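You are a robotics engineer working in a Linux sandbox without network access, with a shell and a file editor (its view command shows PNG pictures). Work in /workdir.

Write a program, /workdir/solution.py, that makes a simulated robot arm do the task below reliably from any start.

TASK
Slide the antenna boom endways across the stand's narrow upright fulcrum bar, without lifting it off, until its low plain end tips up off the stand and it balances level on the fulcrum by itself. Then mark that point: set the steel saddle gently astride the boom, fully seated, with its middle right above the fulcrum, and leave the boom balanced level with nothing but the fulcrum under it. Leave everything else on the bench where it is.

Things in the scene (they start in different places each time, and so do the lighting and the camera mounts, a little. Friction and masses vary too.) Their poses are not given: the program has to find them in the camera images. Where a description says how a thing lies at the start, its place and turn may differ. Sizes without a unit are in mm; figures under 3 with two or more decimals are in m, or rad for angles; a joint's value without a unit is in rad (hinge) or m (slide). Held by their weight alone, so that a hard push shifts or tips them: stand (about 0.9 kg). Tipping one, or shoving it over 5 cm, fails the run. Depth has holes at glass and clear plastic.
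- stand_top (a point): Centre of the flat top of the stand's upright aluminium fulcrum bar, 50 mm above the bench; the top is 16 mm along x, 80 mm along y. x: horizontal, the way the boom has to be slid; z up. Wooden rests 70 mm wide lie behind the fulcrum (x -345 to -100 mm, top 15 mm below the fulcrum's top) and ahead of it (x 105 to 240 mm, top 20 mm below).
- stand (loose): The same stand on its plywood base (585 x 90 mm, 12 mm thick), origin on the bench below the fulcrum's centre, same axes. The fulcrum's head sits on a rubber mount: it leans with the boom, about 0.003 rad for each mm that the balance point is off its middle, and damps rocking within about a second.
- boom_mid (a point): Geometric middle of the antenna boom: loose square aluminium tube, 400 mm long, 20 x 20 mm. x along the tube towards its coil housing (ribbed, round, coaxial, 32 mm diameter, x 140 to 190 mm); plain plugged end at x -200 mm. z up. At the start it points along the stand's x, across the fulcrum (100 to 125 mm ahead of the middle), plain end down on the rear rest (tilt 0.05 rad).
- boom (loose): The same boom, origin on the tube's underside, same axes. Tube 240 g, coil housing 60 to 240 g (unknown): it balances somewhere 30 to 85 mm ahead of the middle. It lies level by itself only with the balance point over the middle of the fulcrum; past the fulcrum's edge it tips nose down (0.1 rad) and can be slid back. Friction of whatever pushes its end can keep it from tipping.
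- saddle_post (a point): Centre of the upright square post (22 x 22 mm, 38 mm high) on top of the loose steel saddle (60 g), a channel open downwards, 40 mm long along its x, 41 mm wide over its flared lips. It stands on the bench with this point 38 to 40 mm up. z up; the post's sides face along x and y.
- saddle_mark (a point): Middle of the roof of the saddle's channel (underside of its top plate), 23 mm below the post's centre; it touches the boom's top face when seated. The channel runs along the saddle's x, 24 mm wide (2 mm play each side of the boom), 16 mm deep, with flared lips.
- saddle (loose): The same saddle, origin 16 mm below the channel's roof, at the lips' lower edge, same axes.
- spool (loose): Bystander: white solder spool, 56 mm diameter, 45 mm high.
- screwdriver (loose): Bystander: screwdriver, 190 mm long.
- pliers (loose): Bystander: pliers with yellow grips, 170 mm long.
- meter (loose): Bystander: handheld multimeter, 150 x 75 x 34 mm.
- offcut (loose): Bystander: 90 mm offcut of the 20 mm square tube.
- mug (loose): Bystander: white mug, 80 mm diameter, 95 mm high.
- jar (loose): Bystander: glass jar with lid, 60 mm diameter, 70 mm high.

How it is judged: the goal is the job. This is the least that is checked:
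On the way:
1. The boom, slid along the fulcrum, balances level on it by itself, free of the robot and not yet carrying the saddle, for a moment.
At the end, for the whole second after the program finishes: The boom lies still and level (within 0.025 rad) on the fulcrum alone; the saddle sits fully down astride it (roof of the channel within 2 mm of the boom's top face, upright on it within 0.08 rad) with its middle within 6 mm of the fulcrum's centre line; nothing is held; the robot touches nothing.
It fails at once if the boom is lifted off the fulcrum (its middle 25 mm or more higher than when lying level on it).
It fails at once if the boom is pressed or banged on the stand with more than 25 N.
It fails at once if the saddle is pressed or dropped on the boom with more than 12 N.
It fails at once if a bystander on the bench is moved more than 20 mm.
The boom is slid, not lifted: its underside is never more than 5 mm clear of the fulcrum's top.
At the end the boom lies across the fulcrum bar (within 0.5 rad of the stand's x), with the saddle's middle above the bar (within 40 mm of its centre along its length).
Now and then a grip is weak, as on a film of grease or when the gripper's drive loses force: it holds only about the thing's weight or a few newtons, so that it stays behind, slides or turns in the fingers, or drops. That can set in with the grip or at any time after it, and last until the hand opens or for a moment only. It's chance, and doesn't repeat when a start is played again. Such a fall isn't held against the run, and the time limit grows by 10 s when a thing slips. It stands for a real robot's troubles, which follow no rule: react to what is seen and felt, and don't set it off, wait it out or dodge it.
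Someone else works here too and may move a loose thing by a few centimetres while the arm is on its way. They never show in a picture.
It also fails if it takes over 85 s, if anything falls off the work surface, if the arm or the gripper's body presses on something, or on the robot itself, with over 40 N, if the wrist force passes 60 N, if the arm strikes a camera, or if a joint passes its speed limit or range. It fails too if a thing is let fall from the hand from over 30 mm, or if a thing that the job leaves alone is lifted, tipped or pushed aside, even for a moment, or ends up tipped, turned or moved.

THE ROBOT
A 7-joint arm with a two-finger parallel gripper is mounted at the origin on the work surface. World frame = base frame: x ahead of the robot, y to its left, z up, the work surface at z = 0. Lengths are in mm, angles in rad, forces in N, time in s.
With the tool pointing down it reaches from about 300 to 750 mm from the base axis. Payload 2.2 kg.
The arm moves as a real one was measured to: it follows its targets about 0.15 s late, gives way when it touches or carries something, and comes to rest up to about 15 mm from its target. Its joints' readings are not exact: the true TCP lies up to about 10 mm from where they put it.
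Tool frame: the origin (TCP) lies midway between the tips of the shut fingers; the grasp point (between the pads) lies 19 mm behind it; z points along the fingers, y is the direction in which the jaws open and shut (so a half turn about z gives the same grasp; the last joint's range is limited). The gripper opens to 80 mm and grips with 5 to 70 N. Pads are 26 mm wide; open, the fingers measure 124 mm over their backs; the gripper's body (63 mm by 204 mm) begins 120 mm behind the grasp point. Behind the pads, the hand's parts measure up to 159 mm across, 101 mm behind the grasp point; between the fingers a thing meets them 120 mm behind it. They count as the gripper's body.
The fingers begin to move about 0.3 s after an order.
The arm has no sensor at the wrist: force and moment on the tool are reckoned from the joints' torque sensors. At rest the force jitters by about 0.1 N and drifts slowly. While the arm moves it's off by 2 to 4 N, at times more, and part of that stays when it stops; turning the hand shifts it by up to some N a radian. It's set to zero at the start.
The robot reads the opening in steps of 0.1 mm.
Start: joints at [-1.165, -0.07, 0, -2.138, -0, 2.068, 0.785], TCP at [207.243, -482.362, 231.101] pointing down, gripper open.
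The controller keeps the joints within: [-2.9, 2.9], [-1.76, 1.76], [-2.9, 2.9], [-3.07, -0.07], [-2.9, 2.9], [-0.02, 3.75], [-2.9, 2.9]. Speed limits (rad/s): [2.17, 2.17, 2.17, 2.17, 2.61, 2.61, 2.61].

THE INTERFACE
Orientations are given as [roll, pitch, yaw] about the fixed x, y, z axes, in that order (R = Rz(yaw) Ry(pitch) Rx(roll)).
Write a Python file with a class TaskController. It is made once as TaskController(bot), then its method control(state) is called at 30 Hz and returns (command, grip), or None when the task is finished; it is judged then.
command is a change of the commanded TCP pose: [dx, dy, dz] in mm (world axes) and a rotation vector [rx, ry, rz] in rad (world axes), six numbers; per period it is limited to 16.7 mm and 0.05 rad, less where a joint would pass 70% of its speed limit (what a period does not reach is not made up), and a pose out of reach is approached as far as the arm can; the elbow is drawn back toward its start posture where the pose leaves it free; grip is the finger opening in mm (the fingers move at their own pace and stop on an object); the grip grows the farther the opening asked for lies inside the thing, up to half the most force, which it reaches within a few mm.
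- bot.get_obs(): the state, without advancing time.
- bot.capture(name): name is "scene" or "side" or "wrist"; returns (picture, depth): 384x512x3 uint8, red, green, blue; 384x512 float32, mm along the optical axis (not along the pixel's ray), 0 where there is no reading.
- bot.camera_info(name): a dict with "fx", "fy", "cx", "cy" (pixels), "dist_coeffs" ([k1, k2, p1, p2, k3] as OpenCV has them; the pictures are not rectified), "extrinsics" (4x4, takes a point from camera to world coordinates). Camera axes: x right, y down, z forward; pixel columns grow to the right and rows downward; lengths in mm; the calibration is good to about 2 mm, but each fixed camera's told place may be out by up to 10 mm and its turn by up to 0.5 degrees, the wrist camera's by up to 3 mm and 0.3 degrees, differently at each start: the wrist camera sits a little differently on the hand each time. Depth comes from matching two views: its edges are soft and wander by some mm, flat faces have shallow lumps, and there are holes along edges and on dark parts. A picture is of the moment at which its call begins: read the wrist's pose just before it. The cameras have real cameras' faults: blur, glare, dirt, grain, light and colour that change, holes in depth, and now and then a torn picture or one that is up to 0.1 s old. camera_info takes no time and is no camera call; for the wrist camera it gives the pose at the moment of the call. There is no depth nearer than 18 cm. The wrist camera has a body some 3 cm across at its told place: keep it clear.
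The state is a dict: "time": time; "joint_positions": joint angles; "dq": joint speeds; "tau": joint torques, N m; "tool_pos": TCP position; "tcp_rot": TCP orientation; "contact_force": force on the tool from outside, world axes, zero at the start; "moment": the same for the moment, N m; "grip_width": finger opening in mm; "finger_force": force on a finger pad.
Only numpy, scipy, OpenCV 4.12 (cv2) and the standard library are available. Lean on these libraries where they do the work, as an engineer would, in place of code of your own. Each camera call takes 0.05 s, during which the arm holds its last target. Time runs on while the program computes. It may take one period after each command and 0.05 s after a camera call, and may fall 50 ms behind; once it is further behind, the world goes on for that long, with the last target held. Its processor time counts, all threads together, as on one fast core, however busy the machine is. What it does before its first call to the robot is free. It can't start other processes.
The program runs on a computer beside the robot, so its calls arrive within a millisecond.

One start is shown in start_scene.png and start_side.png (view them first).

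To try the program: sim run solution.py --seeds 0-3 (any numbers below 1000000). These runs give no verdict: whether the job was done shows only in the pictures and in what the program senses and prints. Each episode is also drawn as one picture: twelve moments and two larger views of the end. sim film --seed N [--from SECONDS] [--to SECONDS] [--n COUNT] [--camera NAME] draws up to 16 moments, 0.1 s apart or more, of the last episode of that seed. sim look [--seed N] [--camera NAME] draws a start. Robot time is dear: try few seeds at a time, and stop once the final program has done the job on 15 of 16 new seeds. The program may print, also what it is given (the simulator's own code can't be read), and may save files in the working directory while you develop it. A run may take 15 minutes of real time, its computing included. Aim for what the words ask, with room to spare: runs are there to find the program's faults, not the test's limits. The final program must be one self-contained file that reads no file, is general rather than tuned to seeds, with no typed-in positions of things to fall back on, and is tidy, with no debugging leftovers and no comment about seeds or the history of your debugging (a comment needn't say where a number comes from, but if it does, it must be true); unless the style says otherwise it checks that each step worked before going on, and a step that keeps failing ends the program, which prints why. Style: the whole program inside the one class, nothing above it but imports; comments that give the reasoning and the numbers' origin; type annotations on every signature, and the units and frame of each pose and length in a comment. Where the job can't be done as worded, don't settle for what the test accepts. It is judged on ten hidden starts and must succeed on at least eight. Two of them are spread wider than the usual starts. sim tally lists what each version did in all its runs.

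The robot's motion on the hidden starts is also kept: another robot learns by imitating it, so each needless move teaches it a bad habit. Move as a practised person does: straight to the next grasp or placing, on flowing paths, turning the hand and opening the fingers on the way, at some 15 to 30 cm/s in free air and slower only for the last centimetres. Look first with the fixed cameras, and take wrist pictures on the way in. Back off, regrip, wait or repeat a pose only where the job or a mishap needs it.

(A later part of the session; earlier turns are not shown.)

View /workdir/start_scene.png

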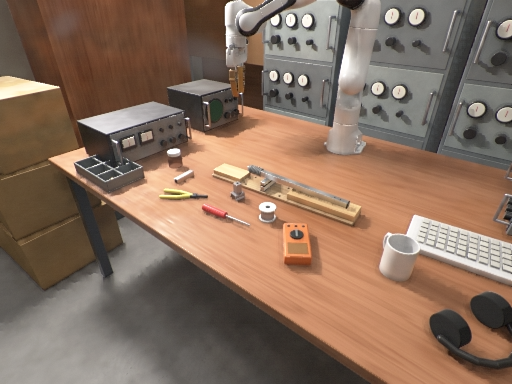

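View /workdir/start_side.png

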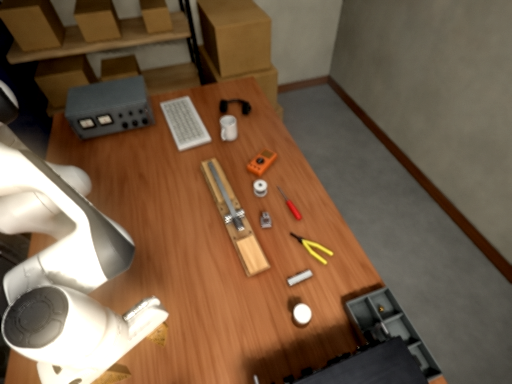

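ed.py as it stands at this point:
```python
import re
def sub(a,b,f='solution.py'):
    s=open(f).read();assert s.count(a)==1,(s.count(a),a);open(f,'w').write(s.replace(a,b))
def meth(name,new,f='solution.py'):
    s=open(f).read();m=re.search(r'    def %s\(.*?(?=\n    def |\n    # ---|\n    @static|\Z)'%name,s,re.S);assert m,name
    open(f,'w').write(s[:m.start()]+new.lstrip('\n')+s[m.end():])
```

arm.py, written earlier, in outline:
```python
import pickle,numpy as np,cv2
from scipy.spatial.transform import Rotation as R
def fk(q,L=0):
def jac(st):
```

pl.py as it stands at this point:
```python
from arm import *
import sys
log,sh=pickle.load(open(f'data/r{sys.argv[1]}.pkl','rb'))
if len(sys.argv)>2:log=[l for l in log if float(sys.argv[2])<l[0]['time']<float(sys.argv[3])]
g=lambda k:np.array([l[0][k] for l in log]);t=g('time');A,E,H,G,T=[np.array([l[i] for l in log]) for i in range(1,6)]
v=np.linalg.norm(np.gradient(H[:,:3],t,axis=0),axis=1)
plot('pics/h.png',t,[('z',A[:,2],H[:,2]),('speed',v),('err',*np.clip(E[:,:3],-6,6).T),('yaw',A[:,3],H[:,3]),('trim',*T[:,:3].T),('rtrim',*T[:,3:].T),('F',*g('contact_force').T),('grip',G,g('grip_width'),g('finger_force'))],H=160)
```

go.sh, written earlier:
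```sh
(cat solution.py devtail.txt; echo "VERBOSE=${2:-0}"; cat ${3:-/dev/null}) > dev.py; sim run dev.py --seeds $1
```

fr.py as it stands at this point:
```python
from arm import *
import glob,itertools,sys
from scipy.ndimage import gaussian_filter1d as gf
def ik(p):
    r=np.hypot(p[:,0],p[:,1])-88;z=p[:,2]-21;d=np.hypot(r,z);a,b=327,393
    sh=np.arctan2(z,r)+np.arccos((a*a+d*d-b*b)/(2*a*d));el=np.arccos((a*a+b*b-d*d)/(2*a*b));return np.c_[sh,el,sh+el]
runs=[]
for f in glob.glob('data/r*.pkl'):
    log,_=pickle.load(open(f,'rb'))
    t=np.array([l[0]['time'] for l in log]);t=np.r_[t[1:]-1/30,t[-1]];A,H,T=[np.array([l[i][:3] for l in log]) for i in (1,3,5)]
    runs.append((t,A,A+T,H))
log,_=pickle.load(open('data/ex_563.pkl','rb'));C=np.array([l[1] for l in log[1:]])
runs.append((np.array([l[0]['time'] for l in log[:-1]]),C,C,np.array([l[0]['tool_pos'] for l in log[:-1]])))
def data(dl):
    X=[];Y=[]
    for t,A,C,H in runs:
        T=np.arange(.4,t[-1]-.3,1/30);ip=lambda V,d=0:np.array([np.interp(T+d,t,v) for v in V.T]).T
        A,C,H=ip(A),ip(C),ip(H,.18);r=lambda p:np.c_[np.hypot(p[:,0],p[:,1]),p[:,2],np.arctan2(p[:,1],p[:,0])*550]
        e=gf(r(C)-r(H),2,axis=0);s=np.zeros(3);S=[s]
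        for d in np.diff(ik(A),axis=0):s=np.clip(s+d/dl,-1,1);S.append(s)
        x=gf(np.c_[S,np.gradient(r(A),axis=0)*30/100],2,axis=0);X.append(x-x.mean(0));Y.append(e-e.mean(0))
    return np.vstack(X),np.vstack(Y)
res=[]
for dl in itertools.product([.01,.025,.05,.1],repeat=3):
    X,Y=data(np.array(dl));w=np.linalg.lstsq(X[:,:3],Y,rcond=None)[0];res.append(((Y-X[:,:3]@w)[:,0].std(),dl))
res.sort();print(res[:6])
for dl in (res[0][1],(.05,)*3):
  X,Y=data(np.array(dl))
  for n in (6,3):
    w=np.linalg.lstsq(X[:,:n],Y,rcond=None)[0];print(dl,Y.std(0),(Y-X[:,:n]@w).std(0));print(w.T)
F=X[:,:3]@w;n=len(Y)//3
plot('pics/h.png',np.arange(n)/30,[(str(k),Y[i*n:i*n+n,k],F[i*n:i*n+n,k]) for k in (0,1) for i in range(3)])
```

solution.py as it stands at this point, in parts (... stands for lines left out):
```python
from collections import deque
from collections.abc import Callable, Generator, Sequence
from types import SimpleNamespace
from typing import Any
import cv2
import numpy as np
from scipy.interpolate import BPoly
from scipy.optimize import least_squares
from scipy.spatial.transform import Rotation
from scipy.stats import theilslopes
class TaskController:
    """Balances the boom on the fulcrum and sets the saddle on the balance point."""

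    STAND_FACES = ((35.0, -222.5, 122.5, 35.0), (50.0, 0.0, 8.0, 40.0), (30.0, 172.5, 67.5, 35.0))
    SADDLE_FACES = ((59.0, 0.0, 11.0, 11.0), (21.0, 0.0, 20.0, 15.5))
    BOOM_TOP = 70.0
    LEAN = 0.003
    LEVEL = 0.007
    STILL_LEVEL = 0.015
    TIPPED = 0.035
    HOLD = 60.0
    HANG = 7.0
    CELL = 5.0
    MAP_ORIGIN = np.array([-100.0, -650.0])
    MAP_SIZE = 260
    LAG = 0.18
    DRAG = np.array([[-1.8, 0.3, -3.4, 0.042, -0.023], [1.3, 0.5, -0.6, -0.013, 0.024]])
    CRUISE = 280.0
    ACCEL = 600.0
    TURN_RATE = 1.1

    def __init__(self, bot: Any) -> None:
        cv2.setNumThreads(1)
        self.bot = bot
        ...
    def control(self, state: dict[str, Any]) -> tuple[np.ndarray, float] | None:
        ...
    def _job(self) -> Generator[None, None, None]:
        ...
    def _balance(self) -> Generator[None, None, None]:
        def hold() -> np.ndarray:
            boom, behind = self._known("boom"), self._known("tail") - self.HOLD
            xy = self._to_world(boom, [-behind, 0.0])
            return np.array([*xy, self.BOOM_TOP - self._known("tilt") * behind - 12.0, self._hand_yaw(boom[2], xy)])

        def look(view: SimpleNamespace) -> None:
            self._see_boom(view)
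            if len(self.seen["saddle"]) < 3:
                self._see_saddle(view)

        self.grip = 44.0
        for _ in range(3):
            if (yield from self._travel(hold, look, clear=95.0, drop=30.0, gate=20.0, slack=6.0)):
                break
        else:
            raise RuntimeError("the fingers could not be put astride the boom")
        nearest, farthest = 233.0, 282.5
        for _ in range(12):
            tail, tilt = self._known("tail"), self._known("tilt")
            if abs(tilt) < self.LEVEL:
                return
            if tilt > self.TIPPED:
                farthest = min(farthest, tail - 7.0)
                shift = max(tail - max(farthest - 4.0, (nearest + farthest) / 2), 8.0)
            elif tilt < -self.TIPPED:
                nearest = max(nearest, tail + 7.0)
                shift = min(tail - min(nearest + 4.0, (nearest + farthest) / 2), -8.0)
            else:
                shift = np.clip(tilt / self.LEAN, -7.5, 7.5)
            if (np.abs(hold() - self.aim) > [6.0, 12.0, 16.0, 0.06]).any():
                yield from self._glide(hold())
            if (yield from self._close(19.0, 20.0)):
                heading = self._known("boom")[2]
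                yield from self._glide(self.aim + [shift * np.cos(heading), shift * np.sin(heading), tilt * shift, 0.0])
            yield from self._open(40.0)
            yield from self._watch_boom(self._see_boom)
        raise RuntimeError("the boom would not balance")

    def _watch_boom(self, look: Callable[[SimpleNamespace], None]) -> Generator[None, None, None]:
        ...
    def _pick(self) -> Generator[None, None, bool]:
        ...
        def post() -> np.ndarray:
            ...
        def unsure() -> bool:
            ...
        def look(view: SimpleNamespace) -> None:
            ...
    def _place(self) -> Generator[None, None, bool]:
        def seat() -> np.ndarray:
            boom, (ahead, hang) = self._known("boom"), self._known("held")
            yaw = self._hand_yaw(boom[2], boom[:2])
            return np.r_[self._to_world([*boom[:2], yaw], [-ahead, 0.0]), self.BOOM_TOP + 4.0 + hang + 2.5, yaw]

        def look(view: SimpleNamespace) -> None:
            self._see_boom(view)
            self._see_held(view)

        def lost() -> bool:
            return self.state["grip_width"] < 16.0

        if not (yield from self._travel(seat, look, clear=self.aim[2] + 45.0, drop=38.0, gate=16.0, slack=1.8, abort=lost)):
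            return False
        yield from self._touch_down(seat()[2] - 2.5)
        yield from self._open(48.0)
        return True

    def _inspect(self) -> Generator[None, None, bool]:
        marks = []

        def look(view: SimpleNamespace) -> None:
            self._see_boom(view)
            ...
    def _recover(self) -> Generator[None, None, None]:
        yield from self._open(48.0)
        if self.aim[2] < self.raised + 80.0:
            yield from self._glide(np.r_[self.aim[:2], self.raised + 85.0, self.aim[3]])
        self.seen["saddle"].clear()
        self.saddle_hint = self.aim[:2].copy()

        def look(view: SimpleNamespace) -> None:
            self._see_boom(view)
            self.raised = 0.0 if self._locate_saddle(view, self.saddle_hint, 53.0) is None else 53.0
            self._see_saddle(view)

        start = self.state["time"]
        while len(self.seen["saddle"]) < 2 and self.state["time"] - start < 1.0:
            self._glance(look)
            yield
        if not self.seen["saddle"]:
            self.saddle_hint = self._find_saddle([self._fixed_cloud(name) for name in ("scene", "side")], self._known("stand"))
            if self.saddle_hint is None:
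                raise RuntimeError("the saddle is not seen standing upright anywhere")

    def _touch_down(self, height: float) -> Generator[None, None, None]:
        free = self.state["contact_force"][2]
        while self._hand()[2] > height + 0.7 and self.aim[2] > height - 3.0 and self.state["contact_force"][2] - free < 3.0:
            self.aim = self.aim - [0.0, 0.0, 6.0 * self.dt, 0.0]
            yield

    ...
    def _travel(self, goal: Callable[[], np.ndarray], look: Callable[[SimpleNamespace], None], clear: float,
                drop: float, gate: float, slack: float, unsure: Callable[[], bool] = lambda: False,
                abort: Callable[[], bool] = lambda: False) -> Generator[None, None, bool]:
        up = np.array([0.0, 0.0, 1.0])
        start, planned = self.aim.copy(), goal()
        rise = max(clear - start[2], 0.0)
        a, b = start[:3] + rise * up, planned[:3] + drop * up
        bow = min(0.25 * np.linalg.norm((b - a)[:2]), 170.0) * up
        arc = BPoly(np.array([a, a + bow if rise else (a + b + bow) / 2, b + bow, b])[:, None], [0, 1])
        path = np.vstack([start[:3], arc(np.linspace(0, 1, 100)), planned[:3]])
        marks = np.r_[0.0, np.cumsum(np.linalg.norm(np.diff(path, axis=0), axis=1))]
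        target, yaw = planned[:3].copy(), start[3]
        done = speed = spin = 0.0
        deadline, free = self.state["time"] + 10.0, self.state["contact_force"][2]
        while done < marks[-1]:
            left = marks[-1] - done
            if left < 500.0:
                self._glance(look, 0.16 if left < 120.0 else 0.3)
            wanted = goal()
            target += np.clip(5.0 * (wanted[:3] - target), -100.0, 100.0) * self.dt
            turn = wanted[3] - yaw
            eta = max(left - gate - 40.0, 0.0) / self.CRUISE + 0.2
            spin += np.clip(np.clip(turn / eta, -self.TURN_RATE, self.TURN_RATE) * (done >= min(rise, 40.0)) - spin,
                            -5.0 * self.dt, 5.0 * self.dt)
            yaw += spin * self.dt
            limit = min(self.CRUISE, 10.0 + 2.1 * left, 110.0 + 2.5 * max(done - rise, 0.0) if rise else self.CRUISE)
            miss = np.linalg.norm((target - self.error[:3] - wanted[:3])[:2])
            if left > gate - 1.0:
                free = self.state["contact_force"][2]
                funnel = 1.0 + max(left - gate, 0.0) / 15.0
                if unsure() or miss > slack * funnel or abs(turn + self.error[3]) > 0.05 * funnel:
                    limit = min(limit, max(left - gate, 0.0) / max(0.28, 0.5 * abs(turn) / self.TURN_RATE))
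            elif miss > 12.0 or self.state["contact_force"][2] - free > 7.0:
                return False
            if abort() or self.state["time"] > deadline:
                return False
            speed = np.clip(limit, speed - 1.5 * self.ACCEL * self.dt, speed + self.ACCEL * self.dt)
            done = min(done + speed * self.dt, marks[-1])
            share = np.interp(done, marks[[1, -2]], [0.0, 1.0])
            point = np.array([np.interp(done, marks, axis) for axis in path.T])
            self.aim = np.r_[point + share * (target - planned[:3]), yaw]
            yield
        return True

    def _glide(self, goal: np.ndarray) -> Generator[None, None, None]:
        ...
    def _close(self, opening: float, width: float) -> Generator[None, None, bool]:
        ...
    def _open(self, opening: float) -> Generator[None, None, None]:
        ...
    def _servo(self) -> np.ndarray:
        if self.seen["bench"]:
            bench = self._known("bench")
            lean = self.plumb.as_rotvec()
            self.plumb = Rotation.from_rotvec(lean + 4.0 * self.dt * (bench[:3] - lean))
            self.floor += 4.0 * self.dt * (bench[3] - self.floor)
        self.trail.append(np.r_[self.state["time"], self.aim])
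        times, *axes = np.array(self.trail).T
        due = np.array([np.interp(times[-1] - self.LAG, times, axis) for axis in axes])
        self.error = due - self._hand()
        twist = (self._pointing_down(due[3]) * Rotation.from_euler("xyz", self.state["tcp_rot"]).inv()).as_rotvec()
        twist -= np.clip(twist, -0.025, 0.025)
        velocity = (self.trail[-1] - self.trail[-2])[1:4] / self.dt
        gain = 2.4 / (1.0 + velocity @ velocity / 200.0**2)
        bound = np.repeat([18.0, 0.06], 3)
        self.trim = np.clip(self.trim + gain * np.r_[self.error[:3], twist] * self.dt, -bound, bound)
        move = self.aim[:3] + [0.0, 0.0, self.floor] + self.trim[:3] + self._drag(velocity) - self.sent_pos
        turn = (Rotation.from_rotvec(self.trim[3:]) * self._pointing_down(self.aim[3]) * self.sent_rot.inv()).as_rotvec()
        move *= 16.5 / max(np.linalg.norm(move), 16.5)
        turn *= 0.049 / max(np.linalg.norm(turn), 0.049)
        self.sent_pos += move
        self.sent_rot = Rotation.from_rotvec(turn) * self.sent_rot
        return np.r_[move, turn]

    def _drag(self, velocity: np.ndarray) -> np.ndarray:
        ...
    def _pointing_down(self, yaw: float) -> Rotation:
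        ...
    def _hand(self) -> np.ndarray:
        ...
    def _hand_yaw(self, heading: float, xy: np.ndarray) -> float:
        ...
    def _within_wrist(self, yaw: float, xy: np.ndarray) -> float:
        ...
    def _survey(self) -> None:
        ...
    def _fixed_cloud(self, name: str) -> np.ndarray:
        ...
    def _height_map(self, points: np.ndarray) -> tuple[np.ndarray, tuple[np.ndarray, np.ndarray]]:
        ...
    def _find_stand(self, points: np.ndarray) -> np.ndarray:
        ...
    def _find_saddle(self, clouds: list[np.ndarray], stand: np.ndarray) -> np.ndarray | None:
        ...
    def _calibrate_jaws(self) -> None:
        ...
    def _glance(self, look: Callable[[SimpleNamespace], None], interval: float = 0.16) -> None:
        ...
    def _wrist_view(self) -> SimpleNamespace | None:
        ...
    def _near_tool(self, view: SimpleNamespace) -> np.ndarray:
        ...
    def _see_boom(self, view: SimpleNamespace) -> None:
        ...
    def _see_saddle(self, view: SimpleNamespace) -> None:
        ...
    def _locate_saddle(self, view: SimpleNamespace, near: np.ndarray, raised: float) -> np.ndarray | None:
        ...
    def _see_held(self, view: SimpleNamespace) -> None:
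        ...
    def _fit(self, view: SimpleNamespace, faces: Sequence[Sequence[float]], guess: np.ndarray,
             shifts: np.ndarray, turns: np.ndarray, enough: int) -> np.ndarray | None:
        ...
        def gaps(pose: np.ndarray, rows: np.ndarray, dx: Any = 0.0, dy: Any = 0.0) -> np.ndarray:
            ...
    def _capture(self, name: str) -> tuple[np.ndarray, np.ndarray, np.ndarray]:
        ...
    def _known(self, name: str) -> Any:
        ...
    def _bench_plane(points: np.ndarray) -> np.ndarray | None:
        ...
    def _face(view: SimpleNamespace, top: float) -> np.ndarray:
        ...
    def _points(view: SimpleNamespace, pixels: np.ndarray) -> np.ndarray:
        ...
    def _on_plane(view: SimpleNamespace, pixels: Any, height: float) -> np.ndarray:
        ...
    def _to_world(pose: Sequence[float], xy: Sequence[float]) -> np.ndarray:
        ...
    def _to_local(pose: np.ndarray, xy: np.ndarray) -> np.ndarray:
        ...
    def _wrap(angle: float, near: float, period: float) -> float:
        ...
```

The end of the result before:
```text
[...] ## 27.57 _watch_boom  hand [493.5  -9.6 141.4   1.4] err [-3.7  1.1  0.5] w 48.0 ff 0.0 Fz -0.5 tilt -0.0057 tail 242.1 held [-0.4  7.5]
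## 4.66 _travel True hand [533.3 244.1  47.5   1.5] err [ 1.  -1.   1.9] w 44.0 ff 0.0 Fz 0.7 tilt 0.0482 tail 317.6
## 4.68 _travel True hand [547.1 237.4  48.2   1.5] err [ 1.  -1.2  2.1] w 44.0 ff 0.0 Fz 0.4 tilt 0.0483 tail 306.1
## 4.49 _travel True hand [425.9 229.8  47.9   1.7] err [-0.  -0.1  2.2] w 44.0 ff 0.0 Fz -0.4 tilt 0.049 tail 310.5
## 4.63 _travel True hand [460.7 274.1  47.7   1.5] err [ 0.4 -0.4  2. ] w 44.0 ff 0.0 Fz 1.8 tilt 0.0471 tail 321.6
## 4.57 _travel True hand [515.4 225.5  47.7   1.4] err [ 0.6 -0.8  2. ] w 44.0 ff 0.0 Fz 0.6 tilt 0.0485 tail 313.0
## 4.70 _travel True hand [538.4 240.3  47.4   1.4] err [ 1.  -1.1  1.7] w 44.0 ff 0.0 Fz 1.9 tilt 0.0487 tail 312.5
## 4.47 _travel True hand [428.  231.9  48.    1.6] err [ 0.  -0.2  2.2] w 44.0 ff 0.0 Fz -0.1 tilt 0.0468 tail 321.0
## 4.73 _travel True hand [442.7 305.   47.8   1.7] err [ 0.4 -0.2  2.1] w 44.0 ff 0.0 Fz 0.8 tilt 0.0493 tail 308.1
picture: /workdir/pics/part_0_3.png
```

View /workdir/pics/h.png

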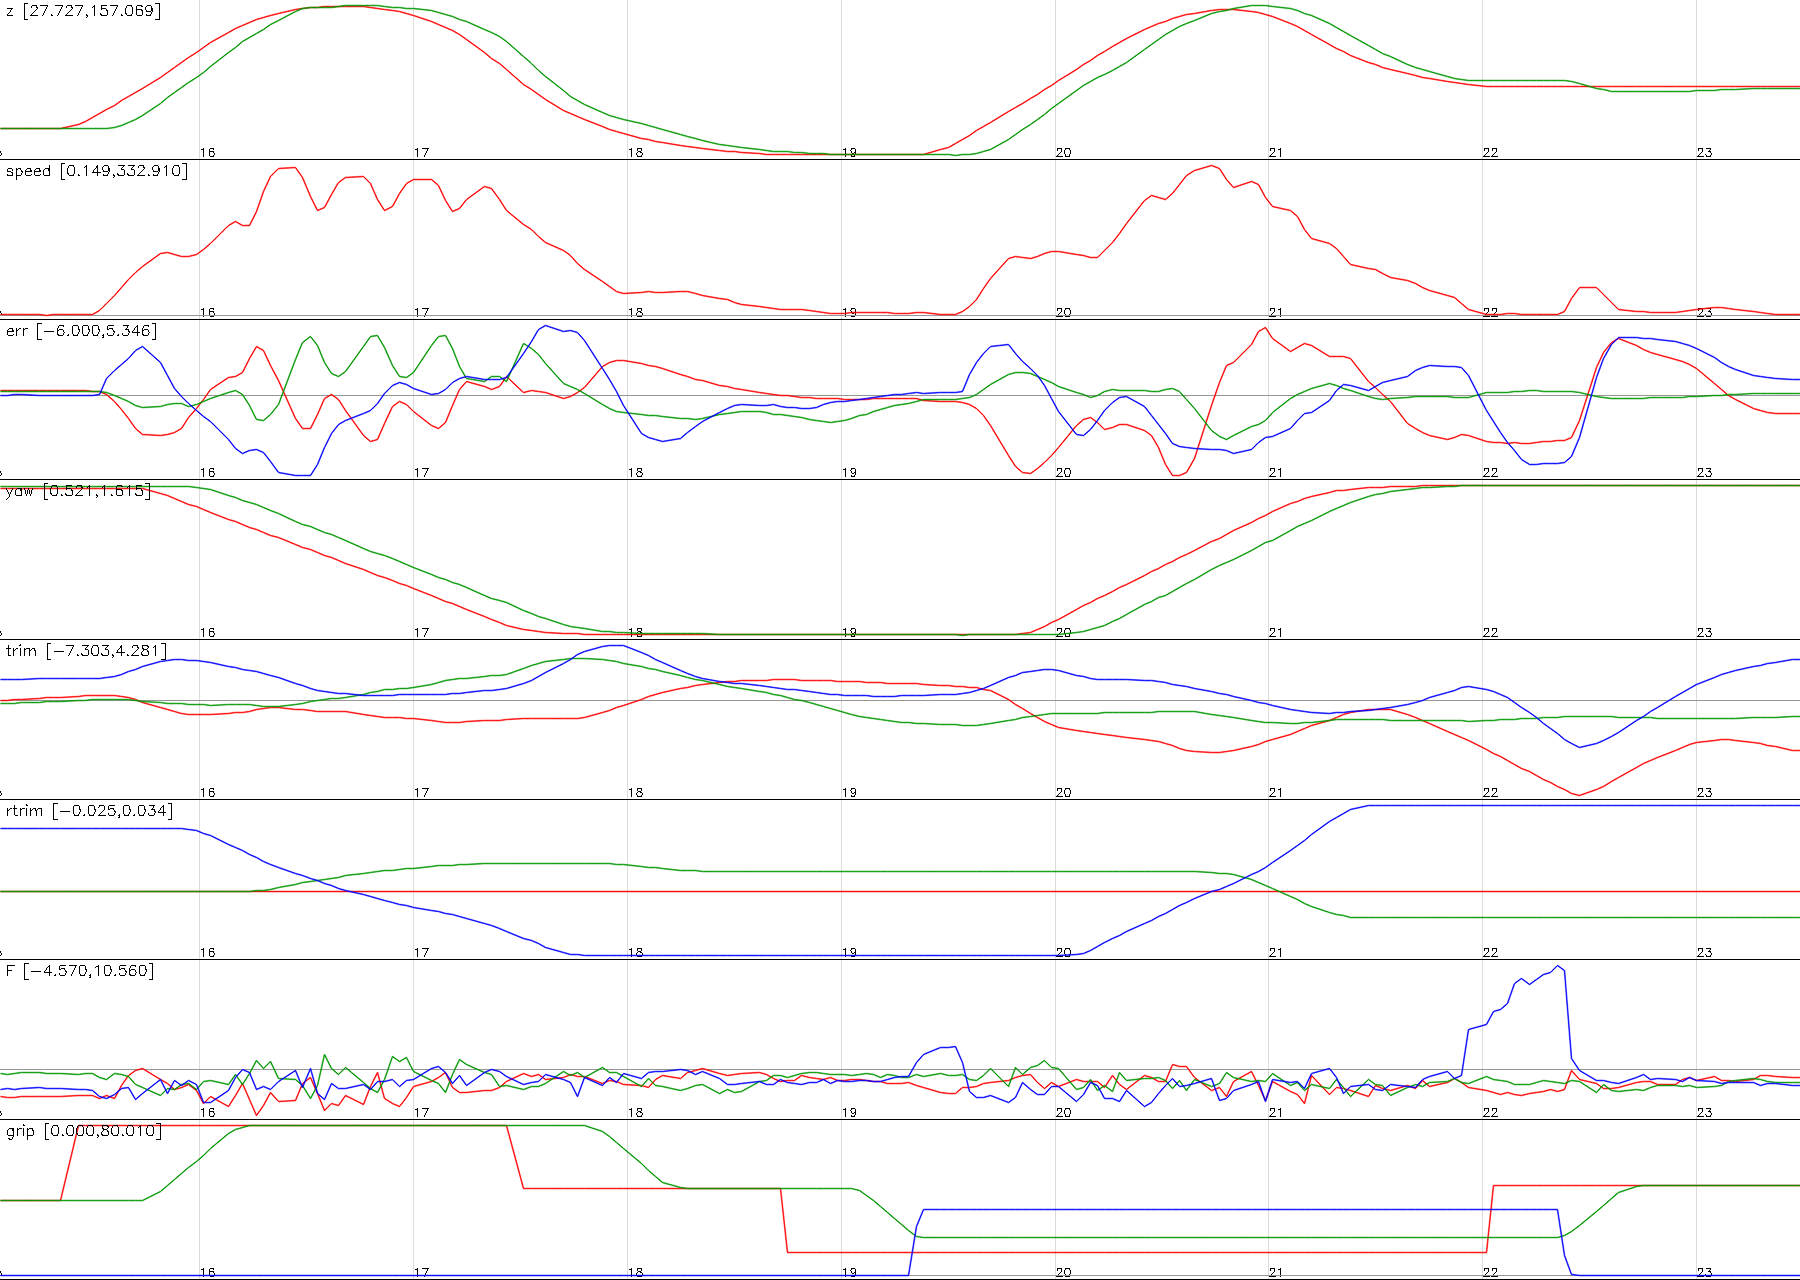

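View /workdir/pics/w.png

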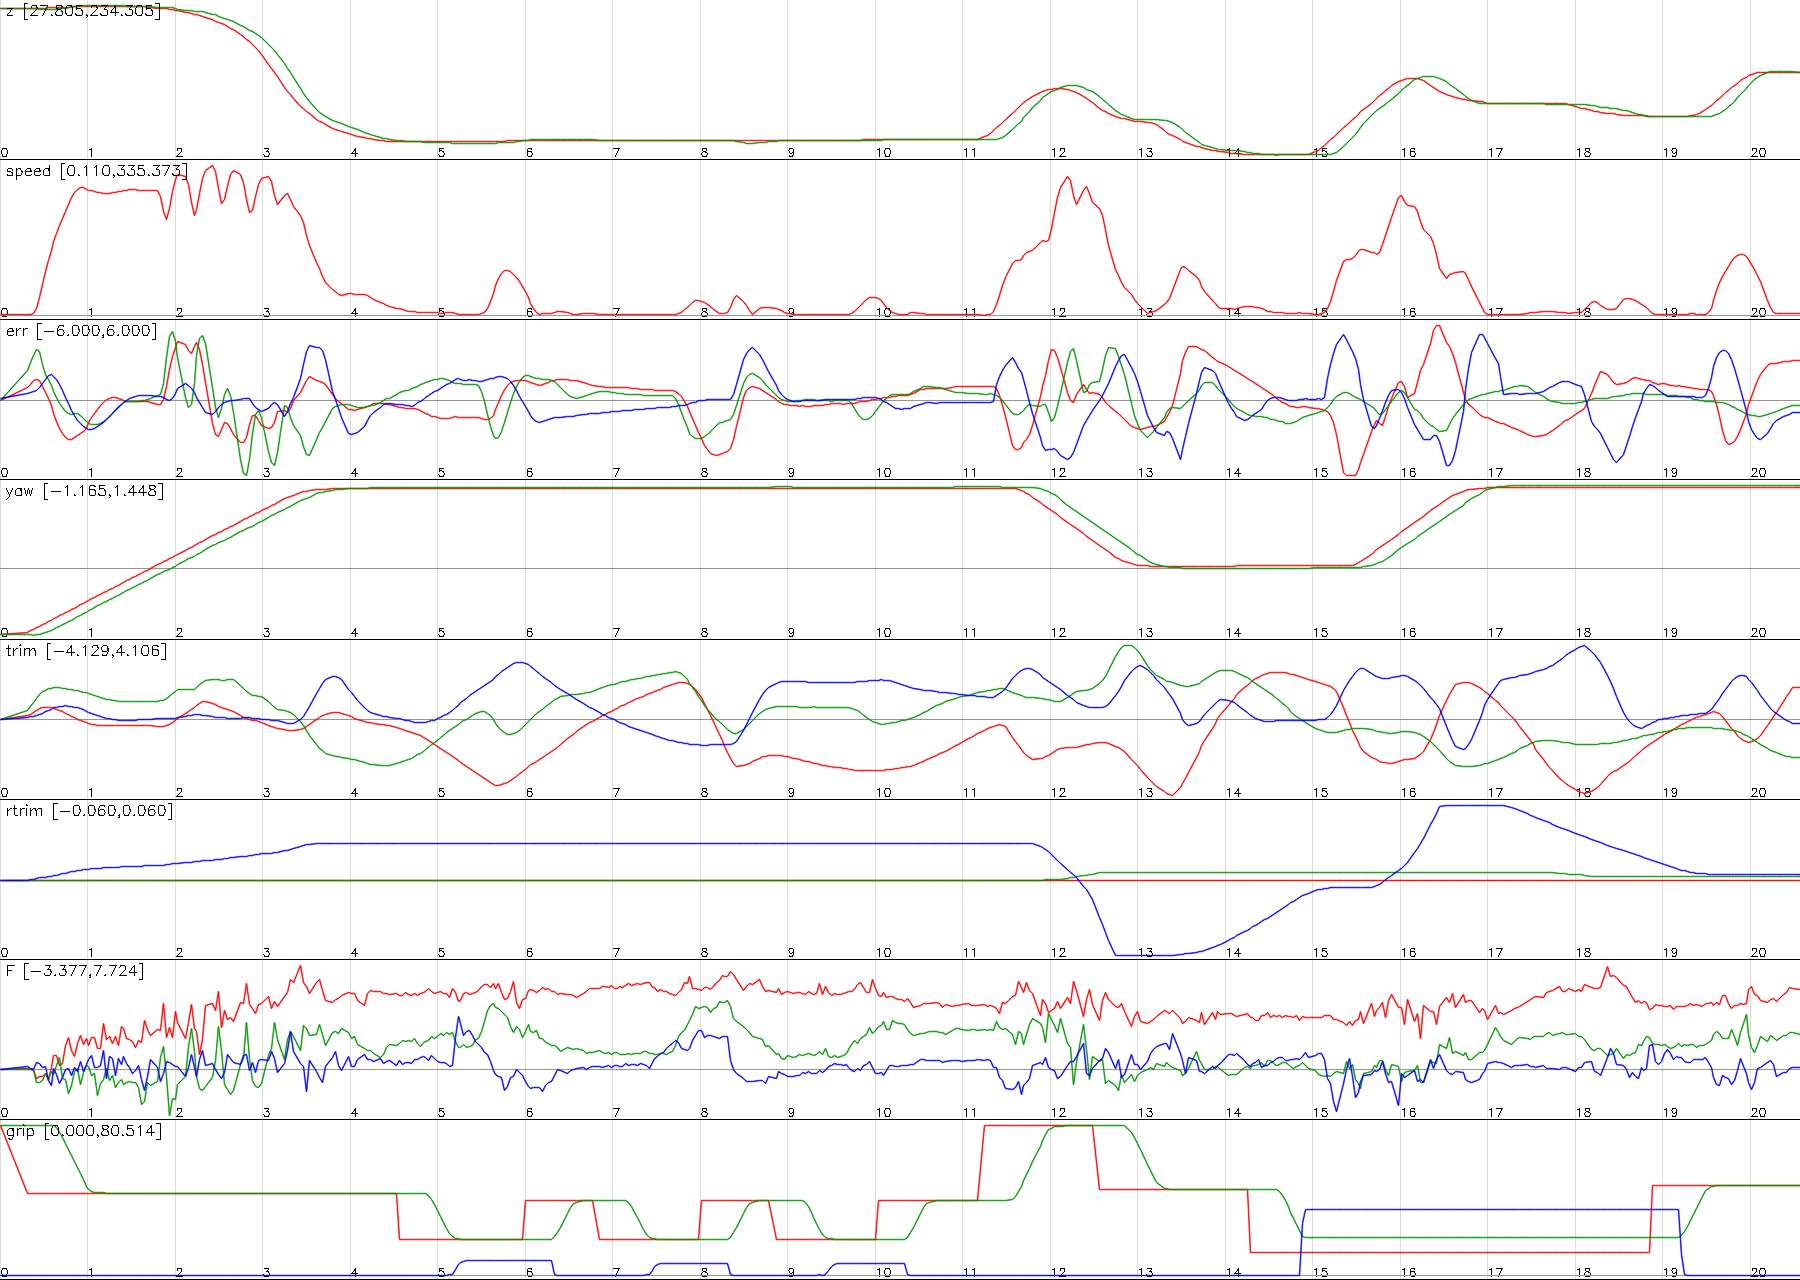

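```bash
cd /workdir; python3 - <<'E'
from ed import *
sub("""        velocity = (self.trail[-1] - self.trail[-2])[1:4] / self.dt
        gain = 2.4 / (1.0 + velocity @ velocity / 200.0**2)
""","""        velocity = (self.trail[-1] - self.trail[-2])[1:] / self.dt
        pace = np.linalg.norm(velocity / [90.0, 90.0, 90.0, 0.4])
        miss = self.error[:3] * ((np.abs(self.error[:3]) > 0.8) | (pace > 0.03))
        gain = np.array([3.4, 3.4, 2.4, 1.5, 1.5, 1.5]) / (1.0 + pace**2)
""")
sub("np.r_[self.error[:3], twist]","np.r_[miss, twist]")
sub("self._drag(velocity)","self._drag(velocity[:3])")
sub("(done >= min(rise, 40.0))","(done >= rise / 2)")
sub("""                if unsure() or miss > slack * funnel or abs(turn + self.error[3]) > 0.05 * funnel:
                    limit = min(limit, max(left - gate, 0.0) / max(0.28, 0.5 * abs(turn) / self.TURN_RATE))
""","""                limit = min(limit, (left - gate + 10.0) / (0.05 + abs(turn) / self.TURN_RATE))
                if unsure() or miss > slack * funnel or abs(turn) > 0.08 * funnel:
                    limit = min(limit, 3.5 * max(left - gate, 0.0))
""")
sub("eta = max(left - gate - 40.0, 0.0) / self.CRUISE + 0.2","eta = max(left - gate - 40.0, 0.0) / self.CRUISE + 0.15")
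sub("10.0 + 2.1 * left","18.0 + 2.0 * left")
sub("CRUISE = 280.0","CRUISE = 265.0")
sub("LEVEL = 0.007","LEVEL = 0.008")
sub("233.0, 282.5","233.0, 283.5")
sub("shift = np.clip(tilt / self.LEAN, -7.5, 7.5)","""mass = 240.0 / (1.0 - np.clip(tail - 200.0, 30.0, 85.0) / 165.0)
                shift = np.clip(tilt / (self.LEAN * mass / 390.0), -7.5, 7.5)""")
sub("self.BOOM_TOP + 4.0 + hang + 2.5, yaw]","self.BOOM_TOP + 4.0 + hang, yaw]")
sub("""        def lost() -> bool:
            return self.state["grip_width"] < 16.0

        if not (yield from self._travel(seat, look, clear=self.aim[2] + 45.0, drop=38.0, gate=16.0, slack=1.8, abort=lost)):
            return False
        yield from self._touch_down(seat()[2] - 2.5)
        yield from self._open(48.0)
        return True
""","""        def spoilt() -> bool:
            stays_behind = self._known("held")[1] > self.HANG + 6.0 and np.linalg.norm((self.aim - origin)[:2]) < 30.0
            return self.state["grip_width"] < 16.0 or stays_behind or min(np.abs(self.seen["tilt"])) > 0.02 and self._hand()[2] > 105.0

        origin = self.aim.copy()
        if not self.raised:
            self.home = origin
        arrived = yield from self._travel(lambda: seat() + [0.0, 0.0, 20.0, 0.0], look, clear=origin[2] + 45.0, drop=22.0,
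                                          gate=2.0, slack=4.0, abort=spoilt)
        if arrived and (yield from self._seat(seat, look)):
            yield from self._open(48.0)
            return True
        if self.state["grip_width"] > 16.0:
            yield from self._put_back()
        return False

    def _put_back(self) -> Generator[None, None, None]:
        def spot() -> np.ndarray:
            return np.r_[self.home[:2], 21.5 + self._known("held")[1], self.home[3]]

        away = np.linalg.norm((self.aim - self.home)[:2]) > 40.0
        yield from self._travel(spot, self._see_held, clear=125.0 * away, drop=45.0 if away else 10.0, gate=10.0, slack=8.0,
                                abort=lambda: self.state["grip_width"] < 16.0)
""")
meth('_touch_down','''
    def _seat(self, seat: Callable[[], np.ndarray], look: Callable[[SimpleNamespace], None]) -> Generator[None, None, bool]:
        across = np.array([-np.sin(self.aim[3]), np.cos(self.aim[3]), 0.0, 0.0])
        nudge = 0.0
        for _ in range(4):
            free, start = self.state["contact_force"].copy(), self.state["time"]
            while True:
                goal = seat() + nudge * across
                gap, aside = self._hand()[2] - goal[2], (self._hand() - goal) @ across
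                push = self.state["contact_force"] - free
                if self.state["grip_width"] < 16.0 or self.state["time"] - start > 6.0:
                    return False
                if gap < 1.0 or push[2] > 3.5:
                    break
                if gap > 15.0:
                    free += 0.3 * push
                lowest = goal[2] + (14.0 if gap > 12.0 and abs(aside) > 1.3 else -3.0)
                height = max(self.aim[2] - np.clip(3.0 * (self.aim[2] - goal[2]), 6.0, 18.0) * self.dt, min(lowest, self.aim[2]))
                self.aim = self.aim + 5.0 * self.dt * (goal - self.aim)
                self.aim[2] = height
                yield
                if gap > 15.0:
                    self._glance(look)
            if gap < 2.5:
                return True
            print("A lip of the saddle caught on the boom.")
            if abs(aside) < 1.3:
                nudge += 1.5 * np.sign(push @ across[:3])
            yield from self._glide(seat() + nudge * across + [0.0, 0.0, max(gap + 4.0, 18.0), 0.0])
        return False
''')
sub("""        if self.aim[2] < self.raised + 80.0:
            yield from self._glide(np.r_[self.aim[:2], self.raised + 85.0, self.aim[3]])
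""","""        height = 135.0 if abs(self._to_local(self._known("stand"), self.aim[:2])[1]) < 70.0 else 85.0
        if self.aim[2] < height - 5.0:
            yield from self._glide(np.r_[self.aim[:2], height, self.aim[3]])
""")
sub("""        yield from self._open(48.0)
        height =""","""        yield from self._open(70.0)
        height =""")
sub("_touch_down","_seat",'devtail.txt')
sub("'_recover']","'_recover','_put_back']",'devtail.txt')
E
cat > sm.py <<'E'
from arm import *
import glob,os
for f in sorted(glob.glob('data/r*.pkl'),key=os.path.getmtime):
    log,_=pickle.load(open(f,'rb'));g=lambda k:np.array([l[0][k] for l in log]);t=g('time');A,E,H,G,T=[np.array([l[i] for l in log]) for i in range(1,6)]
    ev=[(float(l.split()[1]),l.split()[2]) for l in open(f[:-3]+'txt') if l[:2]=='##']
    i=[k for k,e in enumerate(ev) if e[1]=='_seat']
    if not i:continue
    t0,t1=ev[i[-1]-1][0],ev[i[-1]][0];m=(t>t0)&(t<t1+.45);F=g('contact_force')[m,2];z=H[m,2]-H[m,2][-1]
    lat=(-np.sin(A[:,3])*E[:,0]+np.cos(A[:,3])*E[:,1])[m]
    print(f[6:-4],'seat s %.2f'%(t1-t0),'lat@16,12,8,2',np.array([lat[np.argmax(z<k)] for k in (16,12,8,2)]).round(1),'yaw',E[m,3][-20].round(3),'dF %.1f'%(F.max()-F[:8].mean()),'q7',g('joint_positions')[:,6].min().round(2))
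E
rm data/r*; bash go.sh 10-17 | grep -v -e '_watch_boom.*tilt 0.0[456]' -e drawn -e '_watch.*held'; python3 sm.py
```

```text
seed 10: ran (23.84 s, 0.17 s of it while the program computed)
  peaks (forces smoothed over 0.04 s; joint_speed as a share of its limit): {'wrist_N': 3.92, 'joint_speed': 0.61}
  printed:
    10.68 _watch_boom  hand [478.9  20.4  48.6   1.4] err [-0.2 -0.9  0.1] w 39.9 ff 0.0 Fz -1.0 tilt 0.0058 tail 260.9
    14.43 _travel False hand [ 579.1 -120.8   66.4    2.8] err [  6.9   1.1 -17. ] w 15.9 ff 0.0 Fz -1.4 tilt 0.0058 tail 260.9 held [0.  7.3]
    15.16 _recover  hand [ 567.2 -121.3   82.4    2.6] err [-5.   0.7 -1. ] w 51.0 ff 0.0 Fz -1.0 tilt 0.0091 tail 257.7 held [0.  7.3]
    Boom tilt 0.0071 rad; saddle 0.3 mm from the fulcrum's centre line, -0.2 mm above its seat.
    id 202_854
seed 11: ran (20.92 s, 0.12 s of it while the program computed)
  peaks (forces smoothed over 0.04 s; joint_speed as a share of its limit): {'wrist_N': 2.12, 'joint_speed': 0.42}
  printed:
    7.36 _watch_boom  hand [492.9 250.2  48.7   1.4] err [-1.1 -0.2  1. ] w 39.9 ff 0.0 Fz 0.9 tilt -0.0092 tail 281.8
    9.46 _watch_boom  hand [495.6 253.1  47.4   1.4] err [ 1.1  0.3 -0.3] w 39.9 ff 0.0 Fz 1.0 tilt 0.0017 tail 284.5
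    Boom tilt 0.0022 rad; saddle 0.5 mm from the fulcrum's centre line, -0.1 mm above its seat.
    id 111_943
seed 12: ran (21.23 s, 0.18 s of it while the program computed)
  peaks (forces smoothed over 0.04 s; joint_speed as a share of its limit): {'wrist_N': 3.8, 'joint_speed': 0.35}
  printed:
    11.32 _watch_boom  hand [446.1 110.2  48.7   1.4] err [-0.6 -0.6  0.1] w 39.9 ff 0.0 Fz -0.5 tilt -0.0051 tail 261.4
    Boom tilt -0.0039 rad; saddle 0.8 mm from the fulcrum's centre line, -0.2 mm above its seat.
    id 229_859
seed 13: ran (19.27 s, 0.15 s of it while the program computed)
  peaks (forces smoothed over 0.04 s; joint_speed as a share of its limit): {'wrist_N': 2.96, 'joint_speed': 0.35}; upsets: ['saddle was moved 32 mm at 2.7 s']
  printed:
    7.35 _watch_boom  hand [477.2 207.8  48.5   1.5] err [-0.8 -0.3  0.8] w 39.9 ff 0.0 Fz 0.8 tilt -0.0156 tail 282.5
    9.48 _watch_boom  hand [479.5 212.7  47.7   1.5] err [ 1.   0.4 -0. ] w 39.9 ff 0.0 Fz 0.2 tilt 0.0024 tail 286.7
    Boom tilt 0.0031 rad; saddle 0.5 mm from the fulcrum's centre line, -0.0 mm above its seat.
    id 394_810
seed 14: ran (22.92 s, 0.19 s of it while the program computed)
  peaks (forces smoothed over 0.04 s; joint_speed as a share of its limit): {'wrist_N': 3.15, 'joint_speed': 0.38}
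  printed:
    12.88 _watch_boom  hand [436.4  97.7  49.3   1.7] err [-0.2 -0.1  0.1] w 39.9 ff 0.0 Fz -1.1 tilt 0.0014 tail 248.3
    Boom tilt 0.0022 rad; saddle 0.6 mm from the fulcrum's centre line, -0.1 mm above its seat.
    id 347_698
seed 15: ran (24.16 s, 0.12 s of it while the program computed)
  peaks (forces smoothed over 0.04 s; joint_speed as a share of its limit): {'wrist_N': 3.43, 'joint_speed': 0.38}
  printed:
    13.54 _watch_boom  hand [506.9 257.8  49.5   1.4] err [-1.1 -0.6  0.2] w 39.9 ff 0.0 Fz 1.1 tilt -0.0018 tail 253.4
    Boom tilt -0.0016 rad; saddle 0.6 mm from the fulcrum's centre line, -0.2 mm above its seat.
    id 177_528
seed 16: ran (22.61 s, 0.14 s of it while the program computed)
  peaks (forces smoothed over 0.04 s; joint_speed as a share of its limit): {'wrist_N': 2.81, 'joint_speed': 0.57}; upsets: ['saddle was moved 20 mm at 12.9 s']
  printed:
    6.94 _watch_boom  hand [447.7 267.9  48.5   1.5] err [-0.7 -1.   1. ] w 39.9 ff 0.0 Fz 0.2 tilt 0.0369 tail 282.5
    9.88 _watch_boom  hand [447.4 257.1  47.8   1.5] err [-0.3 -0.8 -0.2] w 39.9 ff 0.0 Fz 0.1 tilt -0.015 tail 272.7
    12.01 _watch_boom  hand [448.3 262.7  50.1   1.5] err [0.4 0.3 2. ] w 39.9 ff 0.0 Fz -0.6 tilt 0.0006 tail 277.4
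    Boom tilt 0.0022 rad; saddle 0.7 mm from the fulcrum's centre line, 0.4 mm above its seat.
    id 426_767
seed 17: ran (22.19 s, 0.12 s of it while the program computed)
  peaks (forces smoothed over 0.04 s; joint_speed as a share of its limit): {'wrist_N': 3.36, 'joint_speed': 0.39}
  printed:
    11.09 _watch_boom  hand [510.1 133.7  48.9   1.5] err [-1.  -0.6  0.1] w 39.9 ff 0.0 Fz 1.3 tilt 0.005 tail 262.2
    Boom tilt 0.0067 rad; saddle 0.1 mm from the fulcrum's centre line, 0.1 mm above its seat.
    id 320_661
8 run
394_810 seat s 1.65 lat@16,12,8,2 [1.3 0.8 0.2 0.1] yaw 0.004 dF 2.8 q7 -0.69
111_943 seat s 1.51 lat@16,12,8,2 [-0.6 -0.2 -0.  -0.1] yaw -0.018 dF 0.5 q7 -2.0
229_859 seat s 1.51 lat@16,12,8,2 [-0.2 -1.1 -0.6  0.3] yaw 0.002 dF 0.6 q7 -0.83
202_854 seat s 1.52 lat@16,12,8,2 [ 0.3 -0.1 -0.1  0. ] yaw 0.002 dF 1.1 q7 -2.22
177_528 seat s 1.52 lat@16,12,8,2 [-0.7 -0.5 -0.   0.3] yaw 0.004 dF 1.5 q7 -0.45
347_698 seat s 1.52 lat@16,12,8,2 [-0.7 -1.1 -0.5  0.3] yaw -0.025 dF 1.6 q7 -1.54
426_767 seat s 1.51 lat@16,12,8,2 [-0.  -1.  -0.5  0.4] yaw -0.0 dF 1.1 q7 -1.89
320_661 seat s 1.52 lat@16,12,8,2 [-0.7 -0.4  0.1  0. ] yaw -0.023 dF 1.7 q7 -1.99
```

```bash
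cd /workdir; python3 pl.py 202_854 10 23; awk '$1>12&&$1<17||($1=="##"&&$2>11)' data/r202_854.txt | sed 's/bench \[[^]]*\]//' | cut -c1-200; sim film --seed 10 --from 13.2 --to 15.4 --n 12 --camera wrist
```

View /workdir/pics/h.png

```text
12.03 [549.43 -89.2  110.15   2.35]  saddle [ 575.467 -120.018   -0.339]
12.21 [ 565.01 -112.03   96.6     2.54]  saddle [ 575.32  -120.435   -0.327]
12.39 [ 567.47 -117.6    71.25    2.71]  saddle [ 575.41  -120.246   -0.324]
12.57 [ 568.99 -113.51   53.42    2.78]  saddle [ 575.6   -120.399   -0.318]
12.76 [ 570.94 -115.8    44.37    2.8 ]  saddle [ 575.748 -120.372   -0.305]
12.94 [ 573.06 -119.23   37.65    2.81] 
13.12 [ 575.03 -120.08   31.32    2.81] 
## 13.16 _travel True hand [ 575.3 -120.1   30.3    2.8] err [-0.3  0.3  2.3] w 46.0 ff 0.0 Fz 1.0 tilt 0.0058 tail 260.9
## 13.86 _close True hand [ 576.8 -120.2   28.1    2.8] err [1.2 0.2 0.1] w 20.0 ff 35.0 Fz 1.7 tilt 0.0058 tail 260.9 held [0. 7.]
13.91 [ 576.79 -120.16   28.09    2.81]  held [0.    7.296]
14.22 [ 580.66 -121.08   40.64    2.81]  held [ 0.    13.995]
## 14.43 _travel False hand [ 579.1 -120.8   66.4    2.8] err [  6.9   1.1 -17. ] w 15.9 ff 0.0 Fz -1.4 tilt 0.0058 tail 260.9 held [0.  7.3]
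## 14.89 _open  hand [ 567.2 -121.3   82.5    2.6] err [-5.   0.7 -0.9] w 24.4 ff 0.0 Fz -1.0 tilt 0.0058 tail 260.9 held [0.  7.3]
14.94 [ 567.17 -121.27   82.49    2.62]  stand [ 453.531 -176.887   -1.718] boom [ 454.642 -177.052   -1.702] tilt 0.0091 tail 257.7293 saddle [ 575.666 -119.731   -0.33 ]
15.12 [ 567.17 -121.28   82.4     2.62]  stand [ 453.478 -176.837   -1.718] boom [ 454.765 -177.027   -1.7  ] tilt 0.0091 tail 257.6242 saddle [ 575.563 -119.812   -0.323]
## 15.16 _recover  hand [ 567.2 -121.3   82.4    2.6] err [-5.   0.7 -1. ] w 51.0 ff 0.0 Fz -1.0 tilt 0.0091 tail 257.7 held [0.  7.3]
15.31 [ 568.79 -121.51   83.54    2.62]  saddle [ 575.523 -119.789   -0.321]
15.49 [ 576.1  -118.51   82.48    2.66]  saddle [ 575.446 -119.832   -0.336]
15.68 [ 577.08 -117.49   63.16    2.75]  saddle [ 575.818 -119.908   -0.328]
15.86 [ 578.17 -119.91   44.52    2.78]  saddle [ 575.952 -119.815   -0.326]
16.04 [ 578.21 -120.16   36.97    2.79] 
16.23 [ 578.18 -119.85   33.92    2.79] 
## 16.29 _travel True hand [ 578.  -119.9   32.5    2.8] err [ 2.2 -0.1  4.5] w 46.0 ff 0.0 Fz -0.0 tilt 0.0091 tail 257.7 held [0.  7.3]
## 16.99 _close True hand [ 576.5 -120.3   27.1    2.8] err [ 0.7 -0.5 -0.9] w 19.9 ff 35.0 Fz 1.1 tilt 0.0091 tail 257.7 held [0. 7.]
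## 19.27 _travel True hand [ 453.5 -181.   100.4    1.4] err [ 0.7 -1.4 -0.1] w 19.9 ff 35.0 Fz -0.1 tilt 0.0071 tail 257.6 held [1.4 6.4]
## 20.79 _seat True hand [ 452.5 -179.3   81.3    1.4] err [-0.   0.   1.3] w 19.9 ff 35.0 Fz 0.8 tilt 0.0074 tail 257.6 held [1.5 6.4]
## 21.23 _open  hand [ 452.7 -179.3   80.3    1.4] err [0.1 0.  0.2] w 29.2 ff 0.0 Fz 1.2 tilt 0.0074 tail 257.6 held [1.5 6.4]
## 22.06 _glide  hand [ 450.5 -177.   137.6    1.4] err [-2.   2.3 -2.5] w 48.0 ff 0.0 Fz 0.4 tilt 0.0074 tail 257.6 held [1.5 6.4]
## 22.48 _watch_boom  hand [ 449.8 -178.3  140.7    1.4] err [-2.7  1.   0.7] w 48.0 ff 0.0 Fz -0.0 tilt 0.0071 tail 257.6 held [1.5 6.4]
picture: /workdir/pics/part_1_10.png
```

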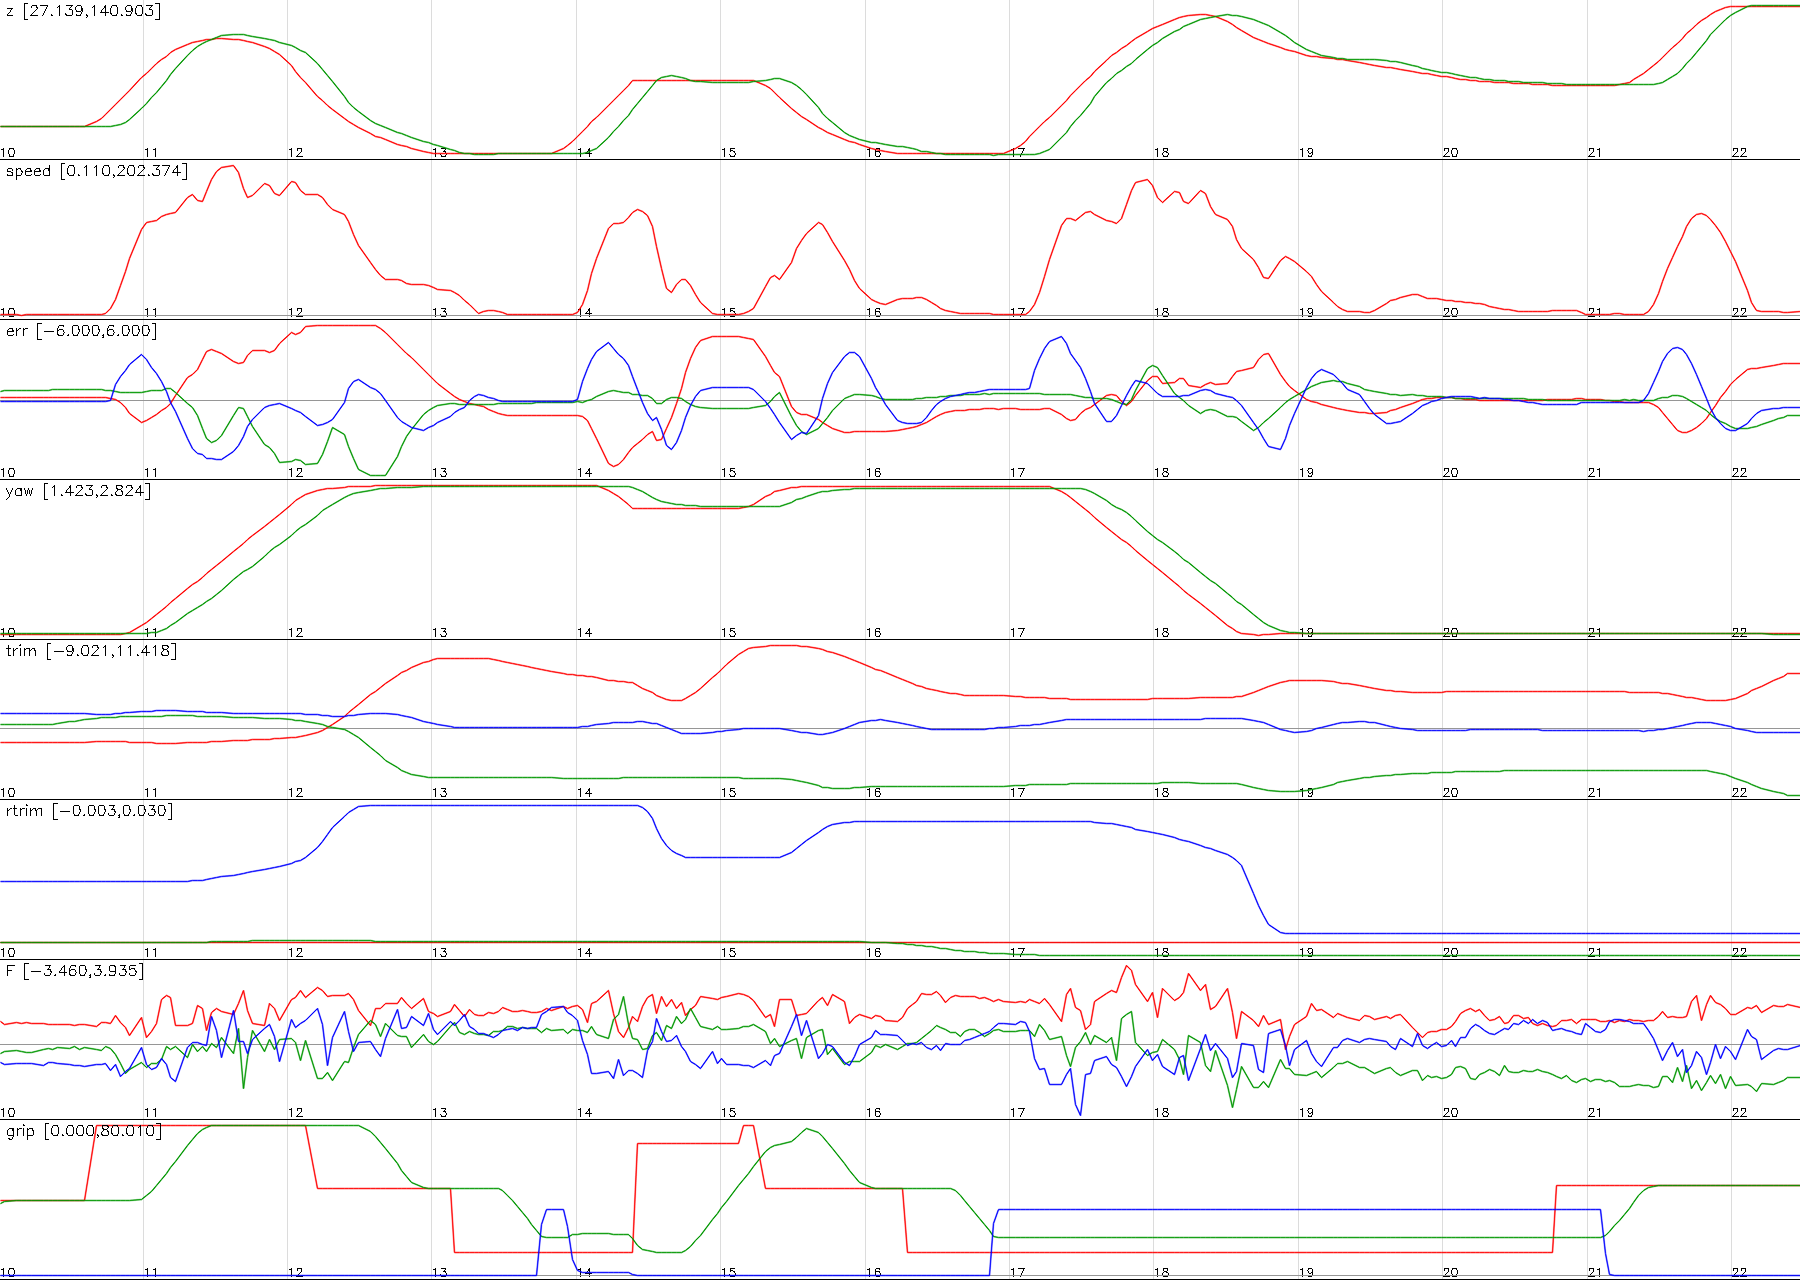

